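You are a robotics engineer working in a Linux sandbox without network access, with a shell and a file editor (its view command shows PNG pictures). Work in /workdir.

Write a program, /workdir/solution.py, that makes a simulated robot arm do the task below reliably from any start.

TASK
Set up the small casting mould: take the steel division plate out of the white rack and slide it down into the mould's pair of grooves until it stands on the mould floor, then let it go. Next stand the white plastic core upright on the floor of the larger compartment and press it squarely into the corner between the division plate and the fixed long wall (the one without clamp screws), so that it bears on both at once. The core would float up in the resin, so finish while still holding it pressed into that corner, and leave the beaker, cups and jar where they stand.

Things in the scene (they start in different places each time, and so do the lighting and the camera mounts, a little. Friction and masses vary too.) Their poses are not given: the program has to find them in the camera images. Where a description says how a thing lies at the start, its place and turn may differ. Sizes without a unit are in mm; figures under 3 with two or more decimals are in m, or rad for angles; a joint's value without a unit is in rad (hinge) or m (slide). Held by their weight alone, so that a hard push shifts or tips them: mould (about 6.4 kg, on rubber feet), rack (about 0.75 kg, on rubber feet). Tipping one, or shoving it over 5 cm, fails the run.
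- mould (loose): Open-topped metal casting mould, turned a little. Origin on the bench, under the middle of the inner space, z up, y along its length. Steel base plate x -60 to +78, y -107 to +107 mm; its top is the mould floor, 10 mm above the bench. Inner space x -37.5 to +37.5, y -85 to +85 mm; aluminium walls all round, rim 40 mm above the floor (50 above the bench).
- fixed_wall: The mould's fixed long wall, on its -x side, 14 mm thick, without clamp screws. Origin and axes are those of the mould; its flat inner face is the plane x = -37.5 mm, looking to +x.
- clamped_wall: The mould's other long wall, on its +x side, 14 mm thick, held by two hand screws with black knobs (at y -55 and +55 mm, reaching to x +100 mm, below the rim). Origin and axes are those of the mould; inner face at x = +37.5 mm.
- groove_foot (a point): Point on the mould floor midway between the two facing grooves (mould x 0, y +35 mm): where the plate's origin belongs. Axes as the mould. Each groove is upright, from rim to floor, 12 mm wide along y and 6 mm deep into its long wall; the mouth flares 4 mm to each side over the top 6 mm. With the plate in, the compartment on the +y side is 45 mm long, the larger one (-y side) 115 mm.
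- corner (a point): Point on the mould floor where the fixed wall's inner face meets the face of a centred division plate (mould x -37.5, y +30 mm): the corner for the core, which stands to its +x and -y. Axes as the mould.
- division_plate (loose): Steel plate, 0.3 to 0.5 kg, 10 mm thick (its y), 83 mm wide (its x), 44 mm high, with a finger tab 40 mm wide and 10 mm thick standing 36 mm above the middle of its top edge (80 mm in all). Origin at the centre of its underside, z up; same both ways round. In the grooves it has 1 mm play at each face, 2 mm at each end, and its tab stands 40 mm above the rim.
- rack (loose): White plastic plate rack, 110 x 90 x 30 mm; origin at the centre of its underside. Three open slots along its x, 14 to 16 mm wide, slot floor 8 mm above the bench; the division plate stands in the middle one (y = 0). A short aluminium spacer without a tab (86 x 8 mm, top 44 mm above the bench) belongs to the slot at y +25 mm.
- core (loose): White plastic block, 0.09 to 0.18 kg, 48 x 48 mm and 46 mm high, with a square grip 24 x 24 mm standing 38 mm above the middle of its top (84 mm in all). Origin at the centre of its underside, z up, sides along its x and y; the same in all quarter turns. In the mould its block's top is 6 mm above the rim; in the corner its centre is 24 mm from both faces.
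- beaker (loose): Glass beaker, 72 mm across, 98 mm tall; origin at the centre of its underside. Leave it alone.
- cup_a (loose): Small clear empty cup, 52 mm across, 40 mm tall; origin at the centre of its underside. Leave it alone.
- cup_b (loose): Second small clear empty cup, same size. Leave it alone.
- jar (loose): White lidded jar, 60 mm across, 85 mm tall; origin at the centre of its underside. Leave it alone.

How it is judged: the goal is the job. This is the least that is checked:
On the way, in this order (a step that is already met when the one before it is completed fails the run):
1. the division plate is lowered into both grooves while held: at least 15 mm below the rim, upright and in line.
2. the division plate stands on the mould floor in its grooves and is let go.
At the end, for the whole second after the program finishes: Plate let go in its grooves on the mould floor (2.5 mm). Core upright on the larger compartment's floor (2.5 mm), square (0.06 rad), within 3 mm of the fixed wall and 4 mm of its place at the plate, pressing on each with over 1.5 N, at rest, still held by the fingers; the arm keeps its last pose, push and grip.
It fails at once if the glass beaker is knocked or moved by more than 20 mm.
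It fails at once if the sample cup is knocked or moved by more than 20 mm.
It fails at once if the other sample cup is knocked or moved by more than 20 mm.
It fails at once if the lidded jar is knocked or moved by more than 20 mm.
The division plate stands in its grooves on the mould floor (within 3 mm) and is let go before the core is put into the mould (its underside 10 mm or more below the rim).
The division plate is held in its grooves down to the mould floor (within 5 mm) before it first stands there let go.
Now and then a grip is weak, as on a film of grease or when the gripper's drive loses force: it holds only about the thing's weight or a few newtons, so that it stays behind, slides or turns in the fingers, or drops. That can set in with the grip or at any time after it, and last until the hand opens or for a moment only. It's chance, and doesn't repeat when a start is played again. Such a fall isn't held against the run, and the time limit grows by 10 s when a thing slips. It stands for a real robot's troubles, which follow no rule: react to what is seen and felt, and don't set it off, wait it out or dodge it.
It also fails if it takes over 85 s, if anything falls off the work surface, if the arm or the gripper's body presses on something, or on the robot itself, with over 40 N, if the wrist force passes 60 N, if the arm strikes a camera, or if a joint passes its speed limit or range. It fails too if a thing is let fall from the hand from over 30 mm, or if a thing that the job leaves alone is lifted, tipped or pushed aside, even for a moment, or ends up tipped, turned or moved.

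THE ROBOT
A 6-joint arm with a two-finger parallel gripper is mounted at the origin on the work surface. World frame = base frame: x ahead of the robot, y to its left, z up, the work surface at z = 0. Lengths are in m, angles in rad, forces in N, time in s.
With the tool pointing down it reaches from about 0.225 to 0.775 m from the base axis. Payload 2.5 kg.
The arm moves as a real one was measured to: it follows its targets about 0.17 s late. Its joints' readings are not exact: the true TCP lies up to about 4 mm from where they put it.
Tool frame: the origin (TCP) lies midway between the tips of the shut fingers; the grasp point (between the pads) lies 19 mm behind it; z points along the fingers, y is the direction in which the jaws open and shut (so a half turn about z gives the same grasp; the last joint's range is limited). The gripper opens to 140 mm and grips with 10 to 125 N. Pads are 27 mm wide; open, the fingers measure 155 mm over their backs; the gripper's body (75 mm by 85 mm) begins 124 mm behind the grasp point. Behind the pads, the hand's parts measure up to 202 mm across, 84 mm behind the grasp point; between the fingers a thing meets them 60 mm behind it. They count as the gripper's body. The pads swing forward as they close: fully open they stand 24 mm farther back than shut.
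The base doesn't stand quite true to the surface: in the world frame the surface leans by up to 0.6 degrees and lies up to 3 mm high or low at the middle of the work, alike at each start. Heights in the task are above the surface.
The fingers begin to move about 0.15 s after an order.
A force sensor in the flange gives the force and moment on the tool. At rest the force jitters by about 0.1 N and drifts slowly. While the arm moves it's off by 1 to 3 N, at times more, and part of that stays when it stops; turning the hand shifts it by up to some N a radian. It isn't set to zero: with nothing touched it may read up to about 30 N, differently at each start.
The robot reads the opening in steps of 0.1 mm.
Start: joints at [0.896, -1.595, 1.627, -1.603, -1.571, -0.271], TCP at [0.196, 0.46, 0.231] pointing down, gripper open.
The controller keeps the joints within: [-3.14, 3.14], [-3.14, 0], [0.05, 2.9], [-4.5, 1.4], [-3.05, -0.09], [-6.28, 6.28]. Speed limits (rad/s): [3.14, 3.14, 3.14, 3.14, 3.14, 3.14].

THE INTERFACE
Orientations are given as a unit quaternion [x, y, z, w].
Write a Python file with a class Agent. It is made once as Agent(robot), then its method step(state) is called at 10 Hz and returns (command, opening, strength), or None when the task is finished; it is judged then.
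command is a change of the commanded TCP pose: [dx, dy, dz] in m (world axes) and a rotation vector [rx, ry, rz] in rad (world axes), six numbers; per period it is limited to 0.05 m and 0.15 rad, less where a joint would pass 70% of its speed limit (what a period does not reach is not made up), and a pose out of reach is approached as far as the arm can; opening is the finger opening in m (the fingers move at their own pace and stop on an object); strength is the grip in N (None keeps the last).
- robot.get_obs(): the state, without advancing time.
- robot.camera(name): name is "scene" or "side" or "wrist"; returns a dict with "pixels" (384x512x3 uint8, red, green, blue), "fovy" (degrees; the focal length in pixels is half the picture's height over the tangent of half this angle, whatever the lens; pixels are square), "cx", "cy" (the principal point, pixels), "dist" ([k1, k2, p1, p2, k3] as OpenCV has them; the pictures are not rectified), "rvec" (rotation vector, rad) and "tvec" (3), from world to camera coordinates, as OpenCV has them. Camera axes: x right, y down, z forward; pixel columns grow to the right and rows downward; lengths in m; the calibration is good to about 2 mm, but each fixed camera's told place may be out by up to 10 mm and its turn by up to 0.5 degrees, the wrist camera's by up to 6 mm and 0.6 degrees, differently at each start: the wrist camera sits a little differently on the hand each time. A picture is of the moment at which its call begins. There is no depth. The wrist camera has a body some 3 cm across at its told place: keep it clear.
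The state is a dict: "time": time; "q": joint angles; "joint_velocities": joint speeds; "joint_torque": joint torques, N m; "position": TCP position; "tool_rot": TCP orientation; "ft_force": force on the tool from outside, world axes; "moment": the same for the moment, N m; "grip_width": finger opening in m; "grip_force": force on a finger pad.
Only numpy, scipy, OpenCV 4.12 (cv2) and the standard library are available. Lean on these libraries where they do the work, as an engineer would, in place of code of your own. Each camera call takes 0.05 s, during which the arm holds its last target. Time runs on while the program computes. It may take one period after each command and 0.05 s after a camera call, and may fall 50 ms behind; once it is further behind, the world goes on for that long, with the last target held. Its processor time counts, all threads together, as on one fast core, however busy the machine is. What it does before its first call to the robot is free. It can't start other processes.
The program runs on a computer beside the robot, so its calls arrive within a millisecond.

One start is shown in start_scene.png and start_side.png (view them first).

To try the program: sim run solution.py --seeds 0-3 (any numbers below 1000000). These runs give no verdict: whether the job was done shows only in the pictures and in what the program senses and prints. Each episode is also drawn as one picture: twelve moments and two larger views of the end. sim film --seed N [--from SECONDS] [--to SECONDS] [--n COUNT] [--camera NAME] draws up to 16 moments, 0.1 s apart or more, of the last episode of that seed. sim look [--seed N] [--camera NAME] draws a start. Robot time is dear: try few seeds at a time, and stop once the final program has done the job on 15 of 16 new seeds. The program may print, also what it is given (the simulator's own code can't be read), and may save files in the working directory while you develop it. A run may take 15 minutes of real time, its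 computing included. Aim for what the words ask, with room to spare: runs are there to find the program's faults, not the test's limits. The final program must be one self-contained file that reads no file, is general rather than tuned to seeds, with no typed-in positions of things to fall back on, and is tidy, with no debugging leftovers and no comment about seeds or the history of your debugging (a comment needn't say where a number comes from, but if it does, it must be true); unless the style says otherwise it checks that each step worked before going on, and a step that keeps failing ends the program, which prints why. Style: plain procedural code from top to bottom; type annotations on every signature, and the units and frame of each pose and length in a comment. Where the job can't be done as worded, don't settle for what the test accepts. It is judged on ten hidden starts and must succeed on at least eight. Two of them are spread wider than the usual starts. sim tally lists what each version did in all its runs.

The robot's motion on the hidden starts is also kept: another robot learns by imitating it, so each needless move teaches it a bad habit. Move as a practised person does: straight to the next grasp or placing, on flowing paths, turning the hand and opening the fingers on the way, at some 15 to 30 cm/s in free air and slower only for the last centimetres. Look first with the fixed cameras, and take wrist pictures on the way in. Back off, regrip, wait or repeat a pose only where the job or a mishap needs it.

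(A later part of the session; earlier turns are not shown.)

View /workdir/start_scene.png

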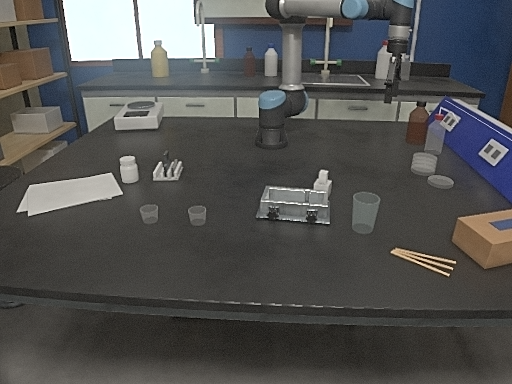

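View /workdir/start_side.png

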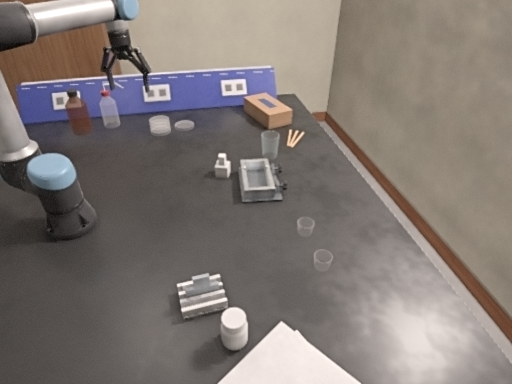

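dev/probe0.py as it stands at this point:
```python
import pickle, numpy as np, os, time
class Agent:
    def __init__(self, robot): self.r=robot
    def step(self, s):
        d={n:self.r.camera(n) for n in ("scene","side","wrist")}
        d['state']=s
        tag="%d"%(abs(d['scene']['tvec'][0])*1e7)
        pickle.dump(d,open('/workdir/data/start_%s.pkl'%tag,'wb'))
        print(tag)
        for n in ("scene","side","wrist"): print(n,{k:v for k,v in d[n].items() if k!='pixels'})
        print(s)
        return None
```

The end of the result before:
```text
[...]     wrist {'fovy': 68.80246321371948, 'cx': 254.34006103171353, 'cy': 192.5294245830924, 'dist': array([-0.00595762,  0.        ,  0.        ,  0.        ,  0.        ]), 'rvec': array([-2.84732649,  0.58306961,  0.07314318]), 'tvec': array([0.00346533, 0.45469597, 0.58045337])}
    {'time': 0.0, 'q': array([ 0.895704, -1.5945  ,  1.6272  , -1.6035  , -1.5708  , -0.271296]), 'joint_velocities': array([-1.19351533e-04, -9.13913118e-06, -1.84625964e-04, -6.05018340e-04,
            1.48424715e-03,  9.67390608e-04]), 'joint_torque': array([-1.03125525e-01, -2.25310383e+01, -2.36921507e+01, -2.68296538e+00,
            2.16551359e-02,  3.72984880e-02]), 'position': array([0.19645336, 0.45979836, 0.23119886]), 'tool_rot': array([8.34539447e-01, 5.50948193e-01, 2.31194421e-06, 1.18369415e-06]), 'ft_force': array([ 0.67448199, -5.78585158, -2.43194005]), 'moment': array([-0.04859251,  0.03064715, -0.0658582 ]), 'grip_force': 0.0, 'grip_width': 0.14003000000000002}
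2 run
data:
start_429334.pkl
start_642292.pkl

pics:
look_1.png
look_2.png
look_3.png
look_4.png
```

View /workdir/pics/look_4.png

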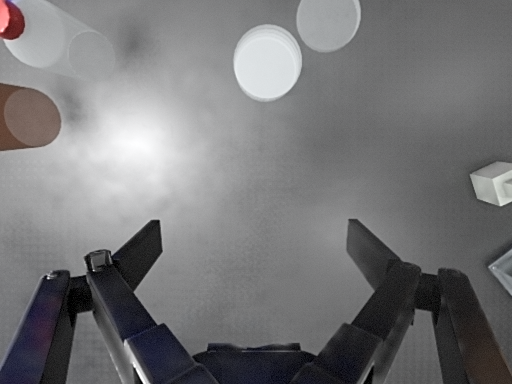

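```bash
cd /workdir; sed -i '/for n in ("scene","side","wrist"): print/d; /print(s)/d' dev/probe0.py; sim run dev/probe0.py --seeds 2-11 > /tmp/o.txt; grep -A3 ^seed /tmp/o.txt | grep -E '^ +[0-9]+$' | awk '{print NR+1, $1}' | while read n t; do mv data/start_$t.pkl data/s$n.pkl; done; mv data/start_642292.pkl data/s0.pkl; mv data/start_429334.pkl data/s1.pkl; ls data
cat > dev/mont.py <<'E'
import pickle,cv2,numpy as np
from scipy.spatial.transform import Rotation as R
for cam in ('scene','side'):
    ims=[pickle.load(open(f'data/s{i}.pkl','rb'))[cam]['pixels'][...,::-1] for i in range(12)]
    cv2.imwrite(f'/tmp/{cam}.png',np.vstack([np.hstack(ims[i:i+4]) for i in (0,4,8)]))
d=pickle.load(open('data/s0.pkl','rb'))
for n in ('scene','side','wrist'):
    Rm=R.from_rotvec(d[n]['rvec']).as_matrix(); print(n,-Rm.T@d[n]['tvec'],Rm[2])
Rt=R.from_quat(d['state']['tool_rot']).as_matrix()
print(Rt); print(Rt.T@(-Rm.T@d[n]['tvec']-d['state']['position'])); print(Rt.T@Rm.T)
E
python3 dev/mont.py
```

View /tmp/scene.png

View /tmp/side.png

```text
s0.pkl
s1.pkl
s10.pkl
s11.pkl
s2.pkl
s3.pkl
s4.pkl
s5.pkl
s6.pkl
s7.pkl
s8.pkl
s9.pkl
scene [1.63018028 0.05793174 0.57091009] [-0.8877349  -0.0653604  -0.45569152]
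side [ 0.4052939  -0.93159107  0.70744093] [ 0.1745229   0.78880067 -0.58935155]
wrist [0.22556424 0.53374316 0.45599562] [-0.09515729 -0.21737823 -0.971438  ]
[[ 3.92901141e-01  9.19580716e-01  5.16312559e-06]
 [ 9.19580716e-01 -3.92901141e-01  5.71844052e-07]
 [ 2.55445470e-06  4.52323254e-06 -1.00000000e+00]]
[ 0.07943648 -0.00228217 -0.22479657]
[[-4.33641261e-04 -9.71439563e-01 -2.37286720e-01]
 [ 9.99997791e-01  6.68199809e-05 -2.10105258e-03]
 [ 2.05690110e-03 -2.37287107e-01  9.71437388e-01]]
```

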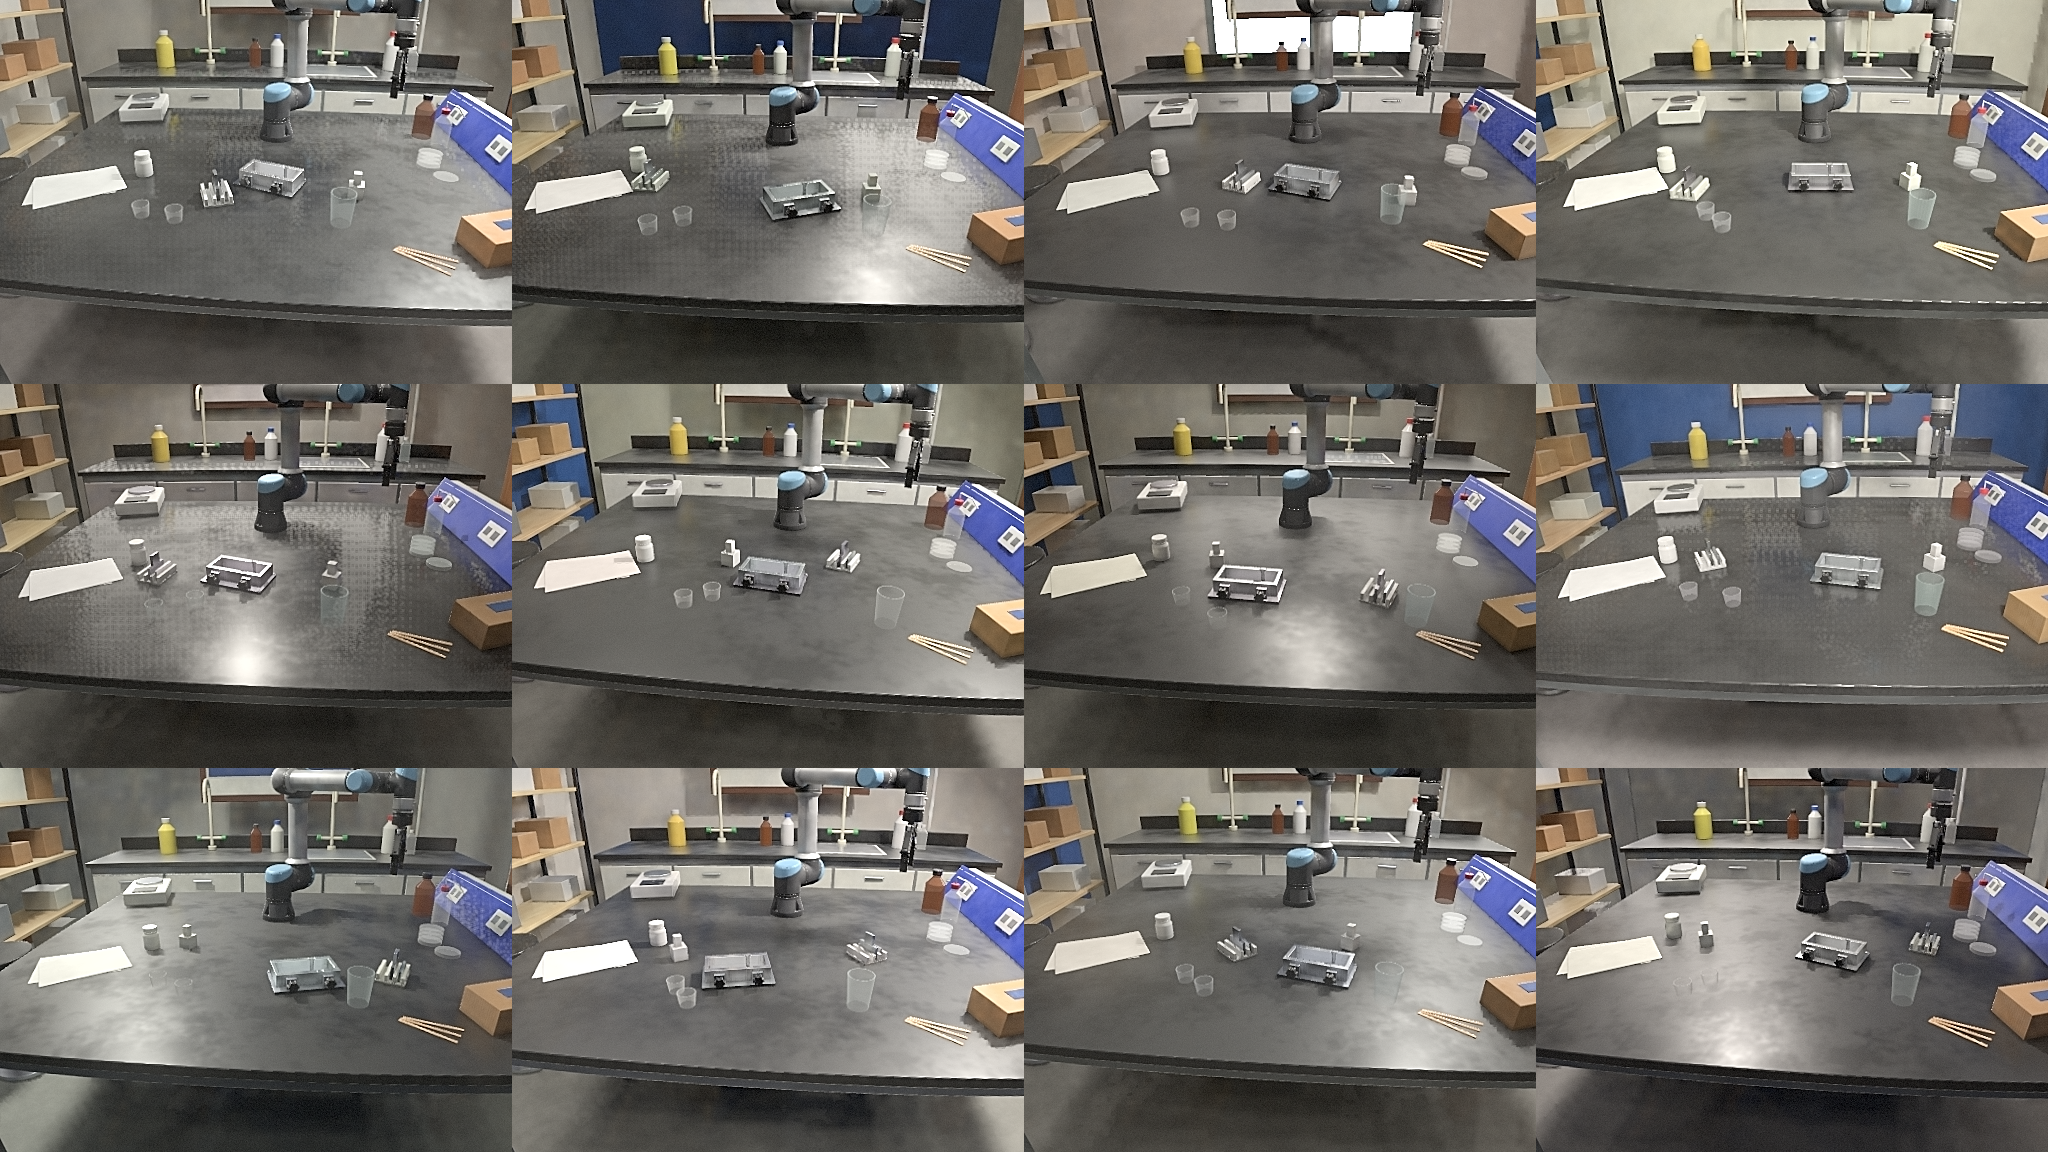

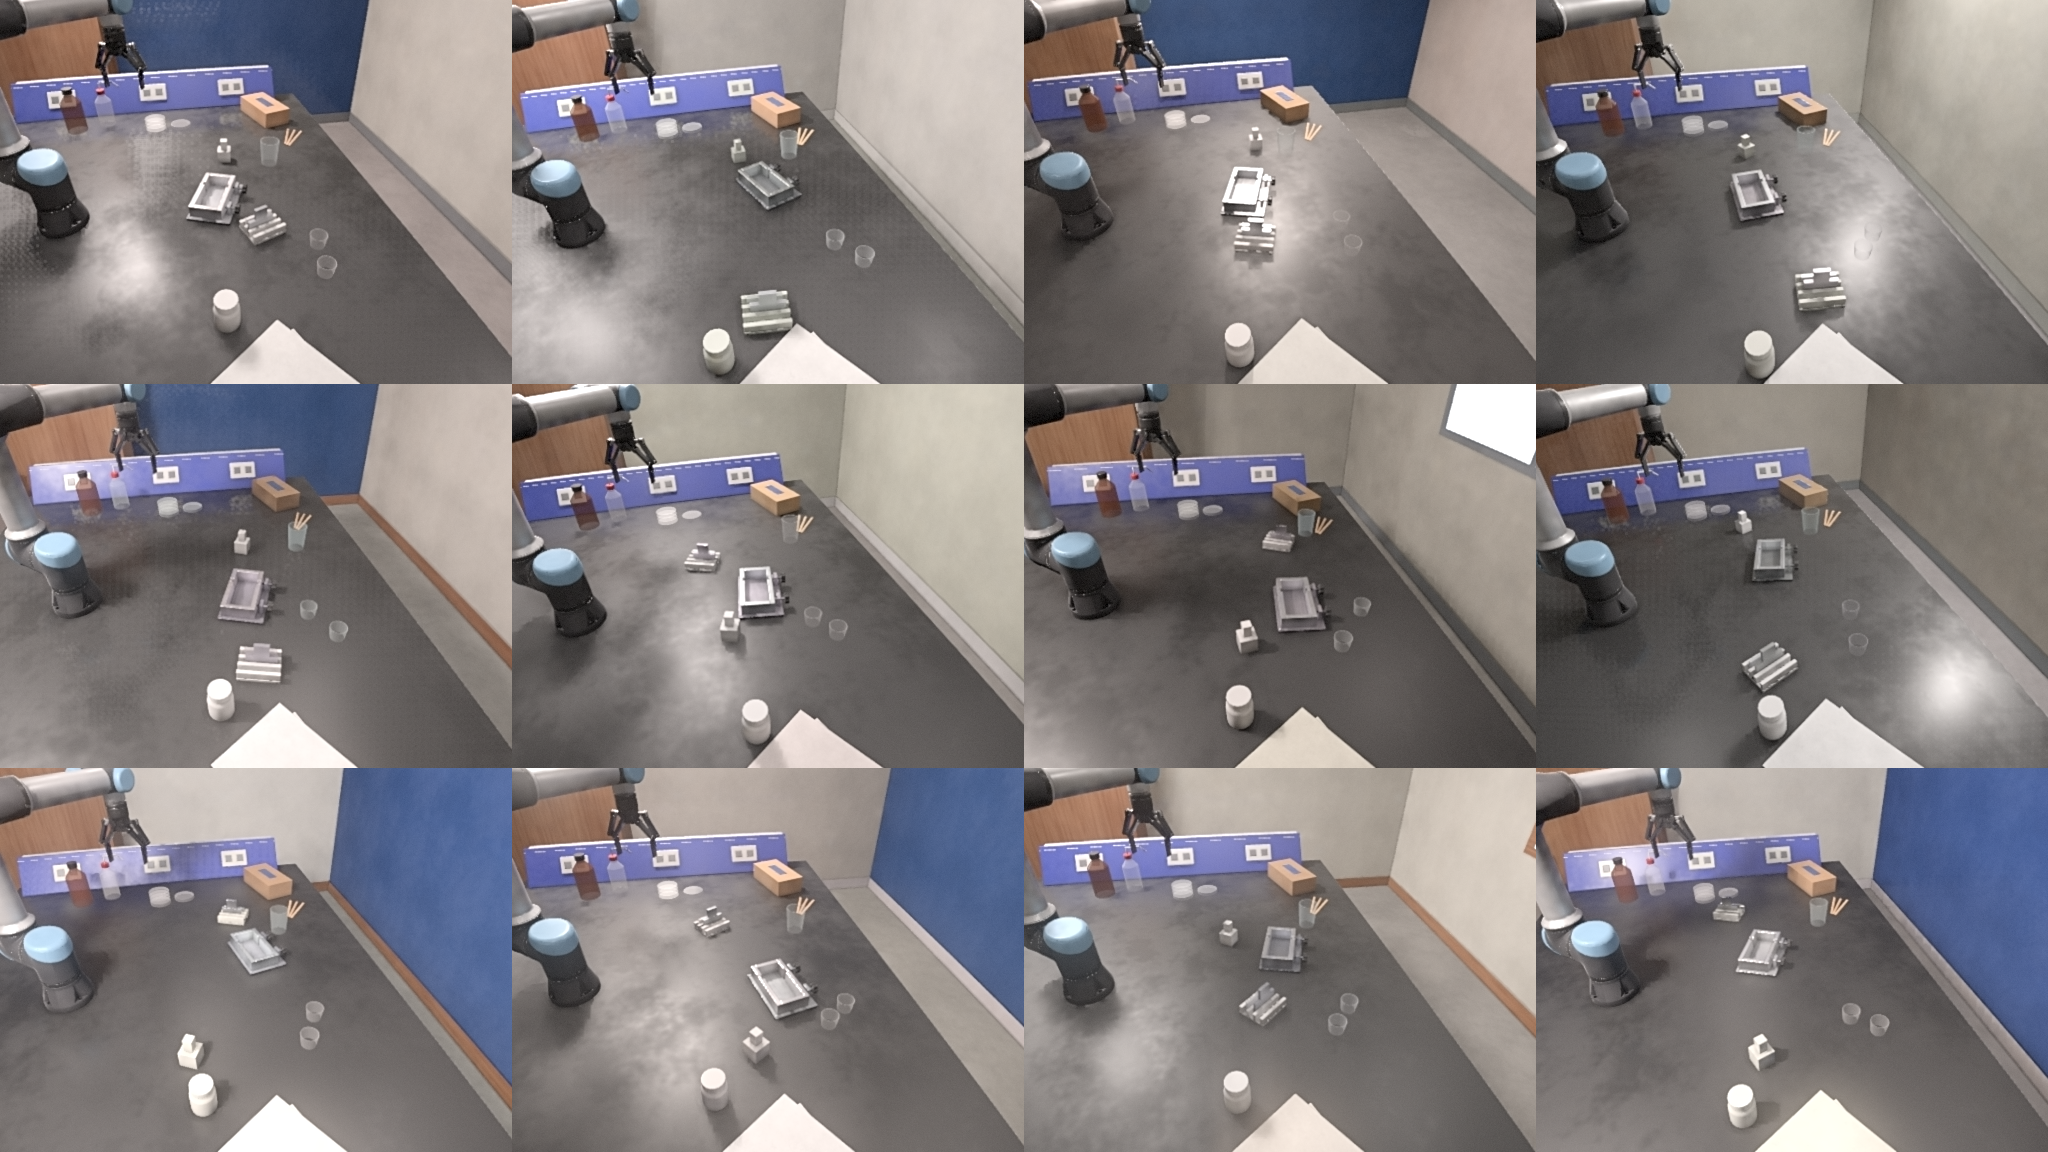

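```bash
cd /workdir; cat > dev/zoom.py <<'E'
import pickle,cv2,numpy as np
o=[]
for i in (0,5):
    d=pickle.load(open(f'data/s{i}.pkl','rb'))
    a=cv2.resize(d['scene']['pixels'][140:240,110:400,::-1],None,fx=5,fy=5,interpolation=cv2.INTER_CUBIC)
    o.append(a)
cv2.imwrite('/tmp/z.png',np.vstack(o))
o=[]
for i in (0,7):
    d=pickle.load(open(f'data/s{i}.pkl','rb'))
    o.append(cv2.resize(d['side']['pixels'][120:340,170:320,::-1],None,fx=5,fy=5,interpolation=cv2.INTER_CUBIC))
cv2.imwrite('/tmp/z2.png',np.hstack(o))
E
python3 dev/zoom.py
```

View /tmp/z.png

View /tmp/z2.png

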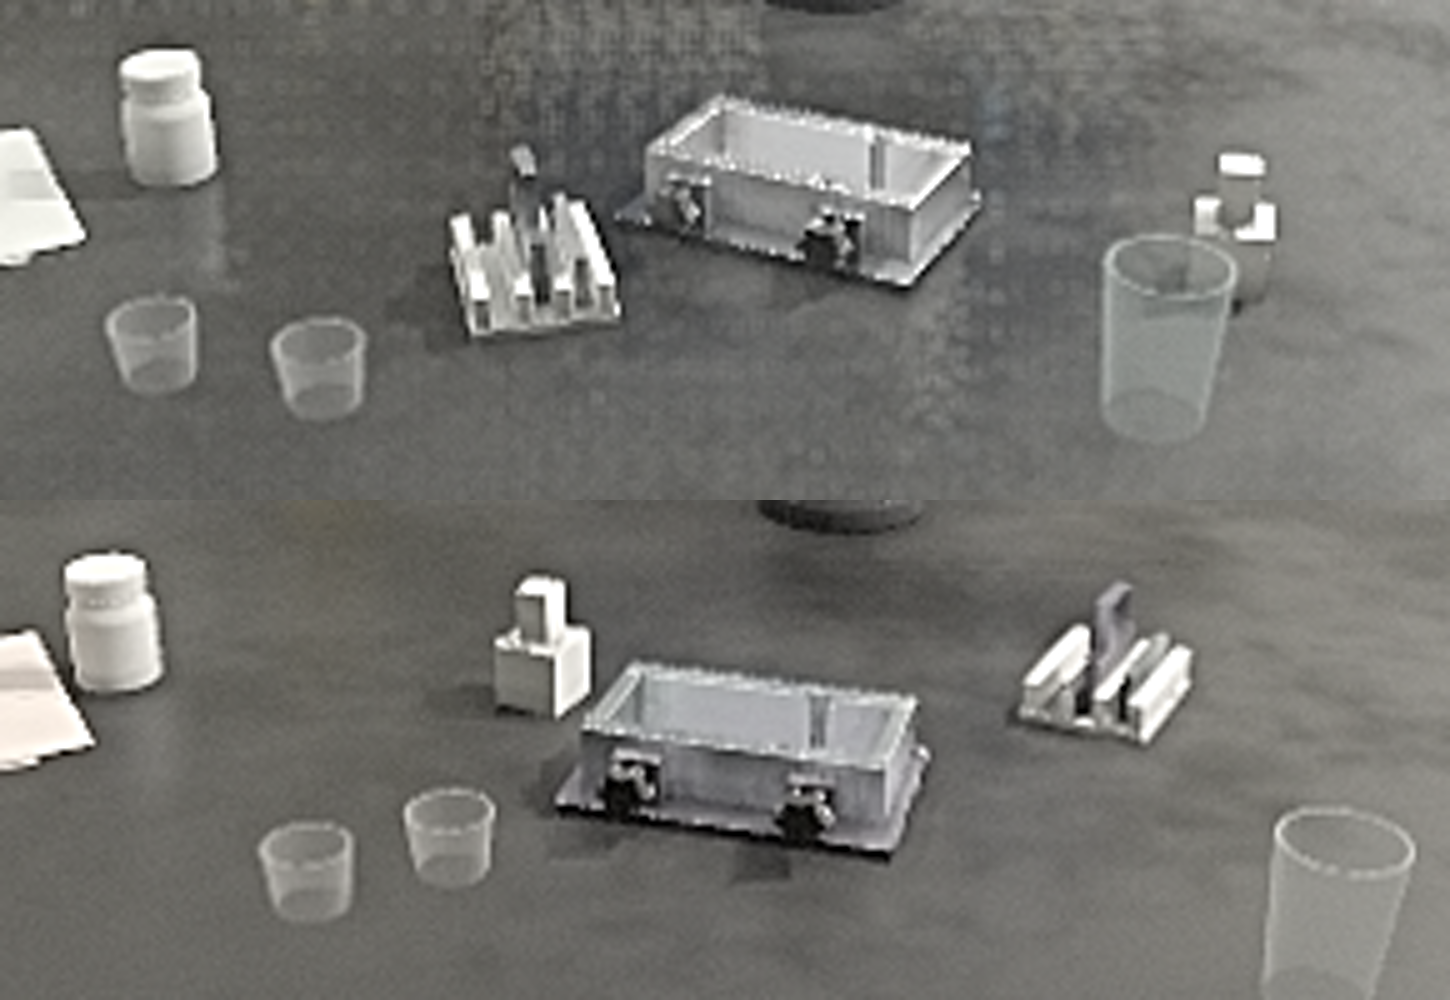

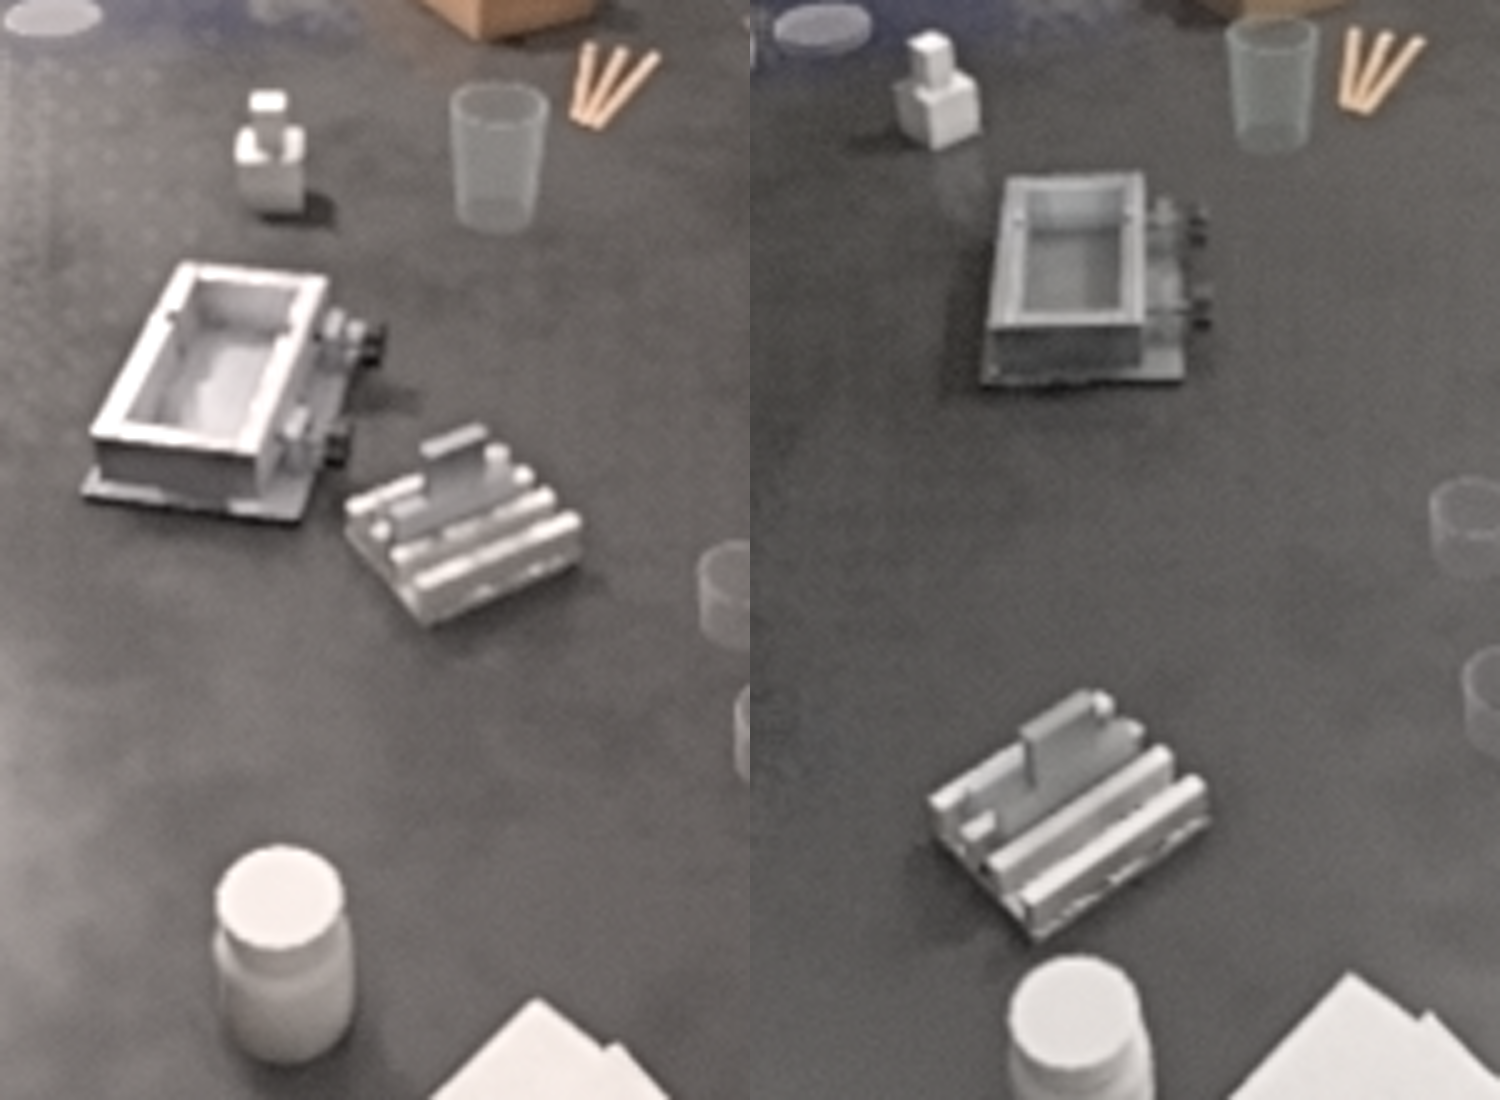

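```bash
cd /workdir; cat > /tmp/t.py <<'E'
import pickle,cv2,numpy as np
from scipy.spatial.transform import Rotation as R
d=pickle.load(open('data/s0.pkl','rb'))['side']
f=192/np.tan(np.radians(d['fovy']/2));K=np.array([[f,0,d['cx']],[0,f,d['cy']],[0,0,1]])
Rm=R.from_rotvec(d['rvec']).as_matrix();c=-Rm.T@d['tvec']
for u,v,z in [(260.5,208,.088),(212,190,.05),(223.5,140,.084)]:
    n=cv2.undistortPoints(np.array([[[u,v]]],float),K,d['dist'])[0,0]; r=Rm.T@np.r_[n,1]; print(c+r*(z-c[2])/r[2])
E
python3 /tmp/t.py
```

```text
[ 0.58682106 -0.17086106  0.088     ]
[0.46617921 0.00103879 0.05      ]
[0.54474148 0.27284222 0.084     ]
```

```bash
cd /workdir; cat > dev/probe1.py <<'E'
import pickle, numpy as np
from scipy.spatial.transform import Rotation as R
def rot(yaw): return R.from_euler('z',yaw)*R.from_euler('x',np.pi)
class Agent:
    def __init__(self, robot): self.r=robot; self.g=self.run(); self.log=[]; self.pics=[]
    def step(self,s):
        self.s=s; self.log.append((s,getattr(self,'p',None)))
        return next(self.g,None)
    def snap(self,tag):
        s=self.r.get_obs(); c=self.r.camera('wrist'); self.pics.append((tag,s,c))
    def move(self,p,yaw,T,w,snap=False):
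        p0,y0=self.p.copy(),self.y; n=int(T*10)
        for i in range(1,n+1):
            u=i/n; u=u*u*(3-2*u); q=p0+(np.array(p)-p0)*u; y=y0+(yaw-y0)*u
            d=np.r_[q-self.p,0,0,y-self.y]; self.p,self.y=q,y
            if snap and i%3==0: self.snap('mv')
            yield d,w,None
        for i in range(5): yield np.zeros(6),w,None
        self.snap('still')
    def run(self):
        self.p=self.s['position'].copy(); m=R.from_quat(self.s['tool_rot']).as_matrix(); self.y=np.arctan2(m[1,0],m[0,0])
        self.snap('start')
        yield from self.move([.545,.273,.13],0,2,.06,True)
        yield from self.move([.466,0,.13],0,1.5,.01,True)
        yield from self.move([.466,0,.07],-1.57,1.8,.024)
        yield from self.move([.587,-.171,.16],0,1.8,.04,True)
        yield from self.move([.587,-.171,.11],.4,1,.04)
        pickle.dump((self.log,self.pics),open('/workdir/data/p1.pkl','wb'))
E
sim run dev/probe1.py --seeds 0; cat > /tmp/t.py <<'E'
import pickle,cv2,numpy as np
log,pics=pickle.load(open('data/p1.pkl','rb'))
np.set_printoptions(precision=4,suppress=True,linewidth=200)
for s,p in log[1:60]: print(round(s['time'],3),p,s['position'],s['ft_force'].round(1),s['grip_width'])
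st=[c['pixels'][...,::-1] for t,s,c in pics if t=='still']
mv=[c['pixels'][...,::-1] for t,s,c in pics if t=='mv']
up=lambda a:cv2.resize(a,None,fx=2,fy=2,interpolation=cv2.INTER_CUBIC)
cv2.imwrite('/tmp/a.png',np.vstack([np.hstack([up(st[0]),up(st[1])]),np.hstack([up(st[2]),up(st[4])])]))
cv2.imwrite('/tmp/b.png',np.vstack([np.hstack(mv[i:i+4]) for i in (2,6,10)]))
E
python3 /tmp/t.py
```

View /tmp/a.png

View /tmp/b.png

```text
seed 0: ran (13.05 s)
  peaks (forces smoothed over 0.04 s; joint_speed as a share of its limit): {'wrist_N': 1.57, 'joint_speed': 0.45}
seed 0 drawn, picture: /workdir/pics/film_13_0.png
1 run
0.15 [0.199  0.4584 0.2305] [0.1967 0.4597 0.2311] [ 2.9  6.  -9.3] 0.14003000000000002
0.25 [0.2062 0.4546 0.2284] [0.1985 0.4588 0.2307] [ 2.3  5.8 -9.9] 0.13013
0.4 [0.2176 0.4485 0.2251] [0.2051 0.4552 0.2287] [ 2.   6.2 -8.8] 0.09262000000000001
0.5 [0.2327 0.4404 0.2207] [0.2132 0.4509 0.2263] [ 2.4  6.1 -9.3] 0.06765
0.6 [0.2509 0.4306 0.2154] [0.2258 0.4444 0.2228] [ 2.1  5.6 -9.3] 0.06006
0.75 [0.2717 0.4194 0.2093] [0.2465 0.4333 0.2167] [ 1.9  5.7 -8.5] 0.05995
0.85 [0.2947 0.4072 0.2027] [0.2626 0.4248 0.2121] [ 3.8  4.9 -9. ] 0.05995
0.95 [0.3191 0.394  0.1956] [0.2831 0.4141 0.2061] [ 3.1  4.6 -9.9] 0.05995
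1.1 [0.3447 0.3804 0.1882] [0.3126 0.3981 0.1975] [ 4.   5.6 -9.7] 0.05995
1.2 [0.3707 0.3664 0.1806] [0.333  0.3874 0.1918] [  5.5   6.4 -10. ] 0.05995
1.3 [0.3968 0.3524 0.173 ] [0.357  0.3747 0.1848] [ 3.7  4.7 -9.6] 0.05995
1.45 [0.4223 0.3388 0.1656] [0.3894 0.357  0.1752] [ 5.   3.5 -9.5] 0.05995
1.55 [0.4468 0.3256 0.1585] [0.4102 0.346  0.1694] [ 5.5  4.9 -9.4] 0.05995
1.65 [0.4697 0.3133 0.1519] [0.4334 0.3337 0.1627] [ 6.9  5.  -9.1] 0.05995
1.8 [0.4905 0.3022 0.1458] [0.4628 0.3175 0.1539] [ 5.8  3.4 -9.8] 0.05995
1.9 [0.5088 0.2924 0.1405] [0.4802 0.3082 0.149 ] [ 7.1  2.7 -9.5] 0.05995
2.0 [0.5238 0.2843 0.1361] [0.4982 0.2986 0.1438] [ 6.7  2.4 -9.7] 0.05995
2.15 [0.5352 0.2782 0.1328] [0.5187 0.2872 0.1376] [  6.4   3.1 -10.3] 0.05995
2.25 [0.5425 0.2744 0.1307] [0.5289 0.2817 0.1347] [ 6.9  2.1 -9. ] 0.05995
2.35 [0.545 0.273 0.13 ] [0.5372 0.2772 0.1322] [  7.7   1.2 -10.3] 0.05995
2.45 [0.545 0.273 0.13 ] [0.5421 0.2745 0.1308] [ 7.1  2.3 -9.8] 0.05995
2.55 [0.545 0.273 0.13 ] [0.5441 0.2734 0.1302] [ 7.2  1.5 -9.9] 0.05995
2.65 [0.545 0.273 0.13 ] [0.5447 0.2731 0.13  ] [ 7.8  1.8 -9.8] 0.05995
2.75 [0.545 0.273 0.13 ] [0.5449 0.273  0.13  ] [ 6.9  1.8 -9.7] 0.05995
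2.85 [0.545 0.273 0.13 ] [0.545 0.273 0.13 ] [ 6.9  1.6 -9.8] 0.05995
3.0 [0.544  0.2695 0.13  ] [0.5449 0.2727 0.13  ] [ 7.3  1.4 -9.8] 0.05995
3.1 [0.5412 0.2597 0.13  ] [0.5441 0.2702 0.1299] [ 8.2  3.3 -9.8] 0.050050000000000004
3.25 [0.5368 0.2446 0.13  ] [0.5417 0.2613 0.13  ] [ 7.9  2.5 -8.9] 0.01265
3.35 [0.5311 0.2251 0.13  ] [0.5386 0.2505 0.13  ] [ 7.3  1.8 -9.2] 0.01001
3.45 [0.5245 0.2022 0.13  ] [0.5341 0.2342 0.1301] [ 7.   2.8 -8.6] 0.01001
3.6 [0.5172 0.1769 0.13  ] [0.5266 0.2078 0.1302] [  6.8   2.7 -10.9] 0.01001
3.7 [0.5094 0.1501 0.13  ] [0.5209 0.188  0.1302] [ 7.6  2.4 -9.5] 0.01001
3.8 [0.5016 0.1229 0.13  ] [0.5141 0.1637 0.1302] [ 7.8  1.8 -9.1] 0.01001
3.95 [0.4938 0.0961 0.13  ] [0.5043 0.1303 0.1302] [  7.3   3.  -10. ] 0.01001
4.05 [0.4865 0.0708 0.13  ] [0.4981 0.1085 0.1302] [ 7.6  2.5 -9.9] 0.01001
4.15 [0.4799 0.0479 0.13  ] [0.4912 0.0845 0.1302] [ 7.3  2.  -9.8] 0.01001
4.3 [0.4742 0.0284 0.13  ] [0.4824 0.0548 0.1301] [ 7.9  2.  -9.8] 0.01001
4.4 [0.4698 0.0133 0.13  ] [0.4775 0.0383 0.1301] [ 6.4  2.3 -9.6] 0.01001
4.5 [0.467  0.0035 0.13  ] [0.4729 0.0227 0.1301] [ 7.5  1.3 -9.8] 0.01001
4.65 [0.466 0.    0.13 ] [0.4684 0.0075 0.1301] [  7.4   1.6 -10.1] 0.01001
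4.75 [0.466 0.    0.13 ] [0.4669 0.0029 0.13  ] [ 7.2  1.  -9.2] 0.01001
4.85 [0.466 0.    0.13 ] [0.4663 0.0009 0.13  ] [  7.4   1.3 -10. ] 0.01001
4.95 [0.466 0.    0.13 ] [0.4661 0.0003 0.13  ] [  7.4   2.3 -10.1] 0.01001
5.05 [0.466 0.    0.13 ] [0.466  0.0001 0.13  ] [ 6.9  2.  -9.8] 0.01001
5.15 [0.466 0.    0.13 ] [0.466 0.    0.13 ] [  6.9   2.1 -10.1] 0.01001
5.3 [0.466  0.     0.1295] [0.466 0.    0.13 ] [  7.5   2.2 -10.2] 0.01001
5.4 [0.466  0.     0.1279] [ 0.466  -0.      0.1296] [  7.    2.4 -10.3] 0.01991
5.5 [0.466  0.     0.1256] [ 0.466  -0.      0.1285] [ 6.9  1.3 -9.9] 0.02398
5.6 [0.466  0.     0.1224] [ 0.466  -0.      0.1266] [ 6.8  1.4 -9. ] 0.02398
5.7 [0.466  0.     0.1187] [ 0.466  -0.      0.1239] [ 7.3  0.5 -9.3] 0.02398
5.8 [0.466  0.     0.1144] [ 0.466  -0.      0.1206] [ 7.4  0.5 -9.3] 0.02398
5.9 [0.466  0.     0.1098] [ 0.466  -0.      0.1167] [ 7.  -1.7 -8.3] 0.02398
6.0 [0.466 0.    0.105] [ 0.466  -0.      0.1123] [ 8.4  0.1 -8.8] 0.02398
6.1 [0.466 0.    0.1  ] [ 0.466  -0.      0.1077] [ 7.3 -0.4 -8.8] 0.02398
6.2 [0.466 0.    0.095] [ 0.466  -0.      0.1028] [ 7.  -2.3 -8.8] 0.02398
6.3 [0.466  0.     0.0902] [ 0.466  -0.      0.0979] [ 5.4 -3.2 -8.9] 0.02398
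6.4 [0.466  0.     0.0856] [ 0.466 -0.     0.093] [ 5.6 -3.5 -9.7] 0.02398
6.5 [0.466  0.     0.0813] [ 0.466  -0.      0.0883] [ 4.4 -4.  -9.5] 0.02398
6.6 [0.466  0.     0.0776] [ 0.466  -0.      0.0839] [ 4.7 -4.8 -9.2] 0.02398
```

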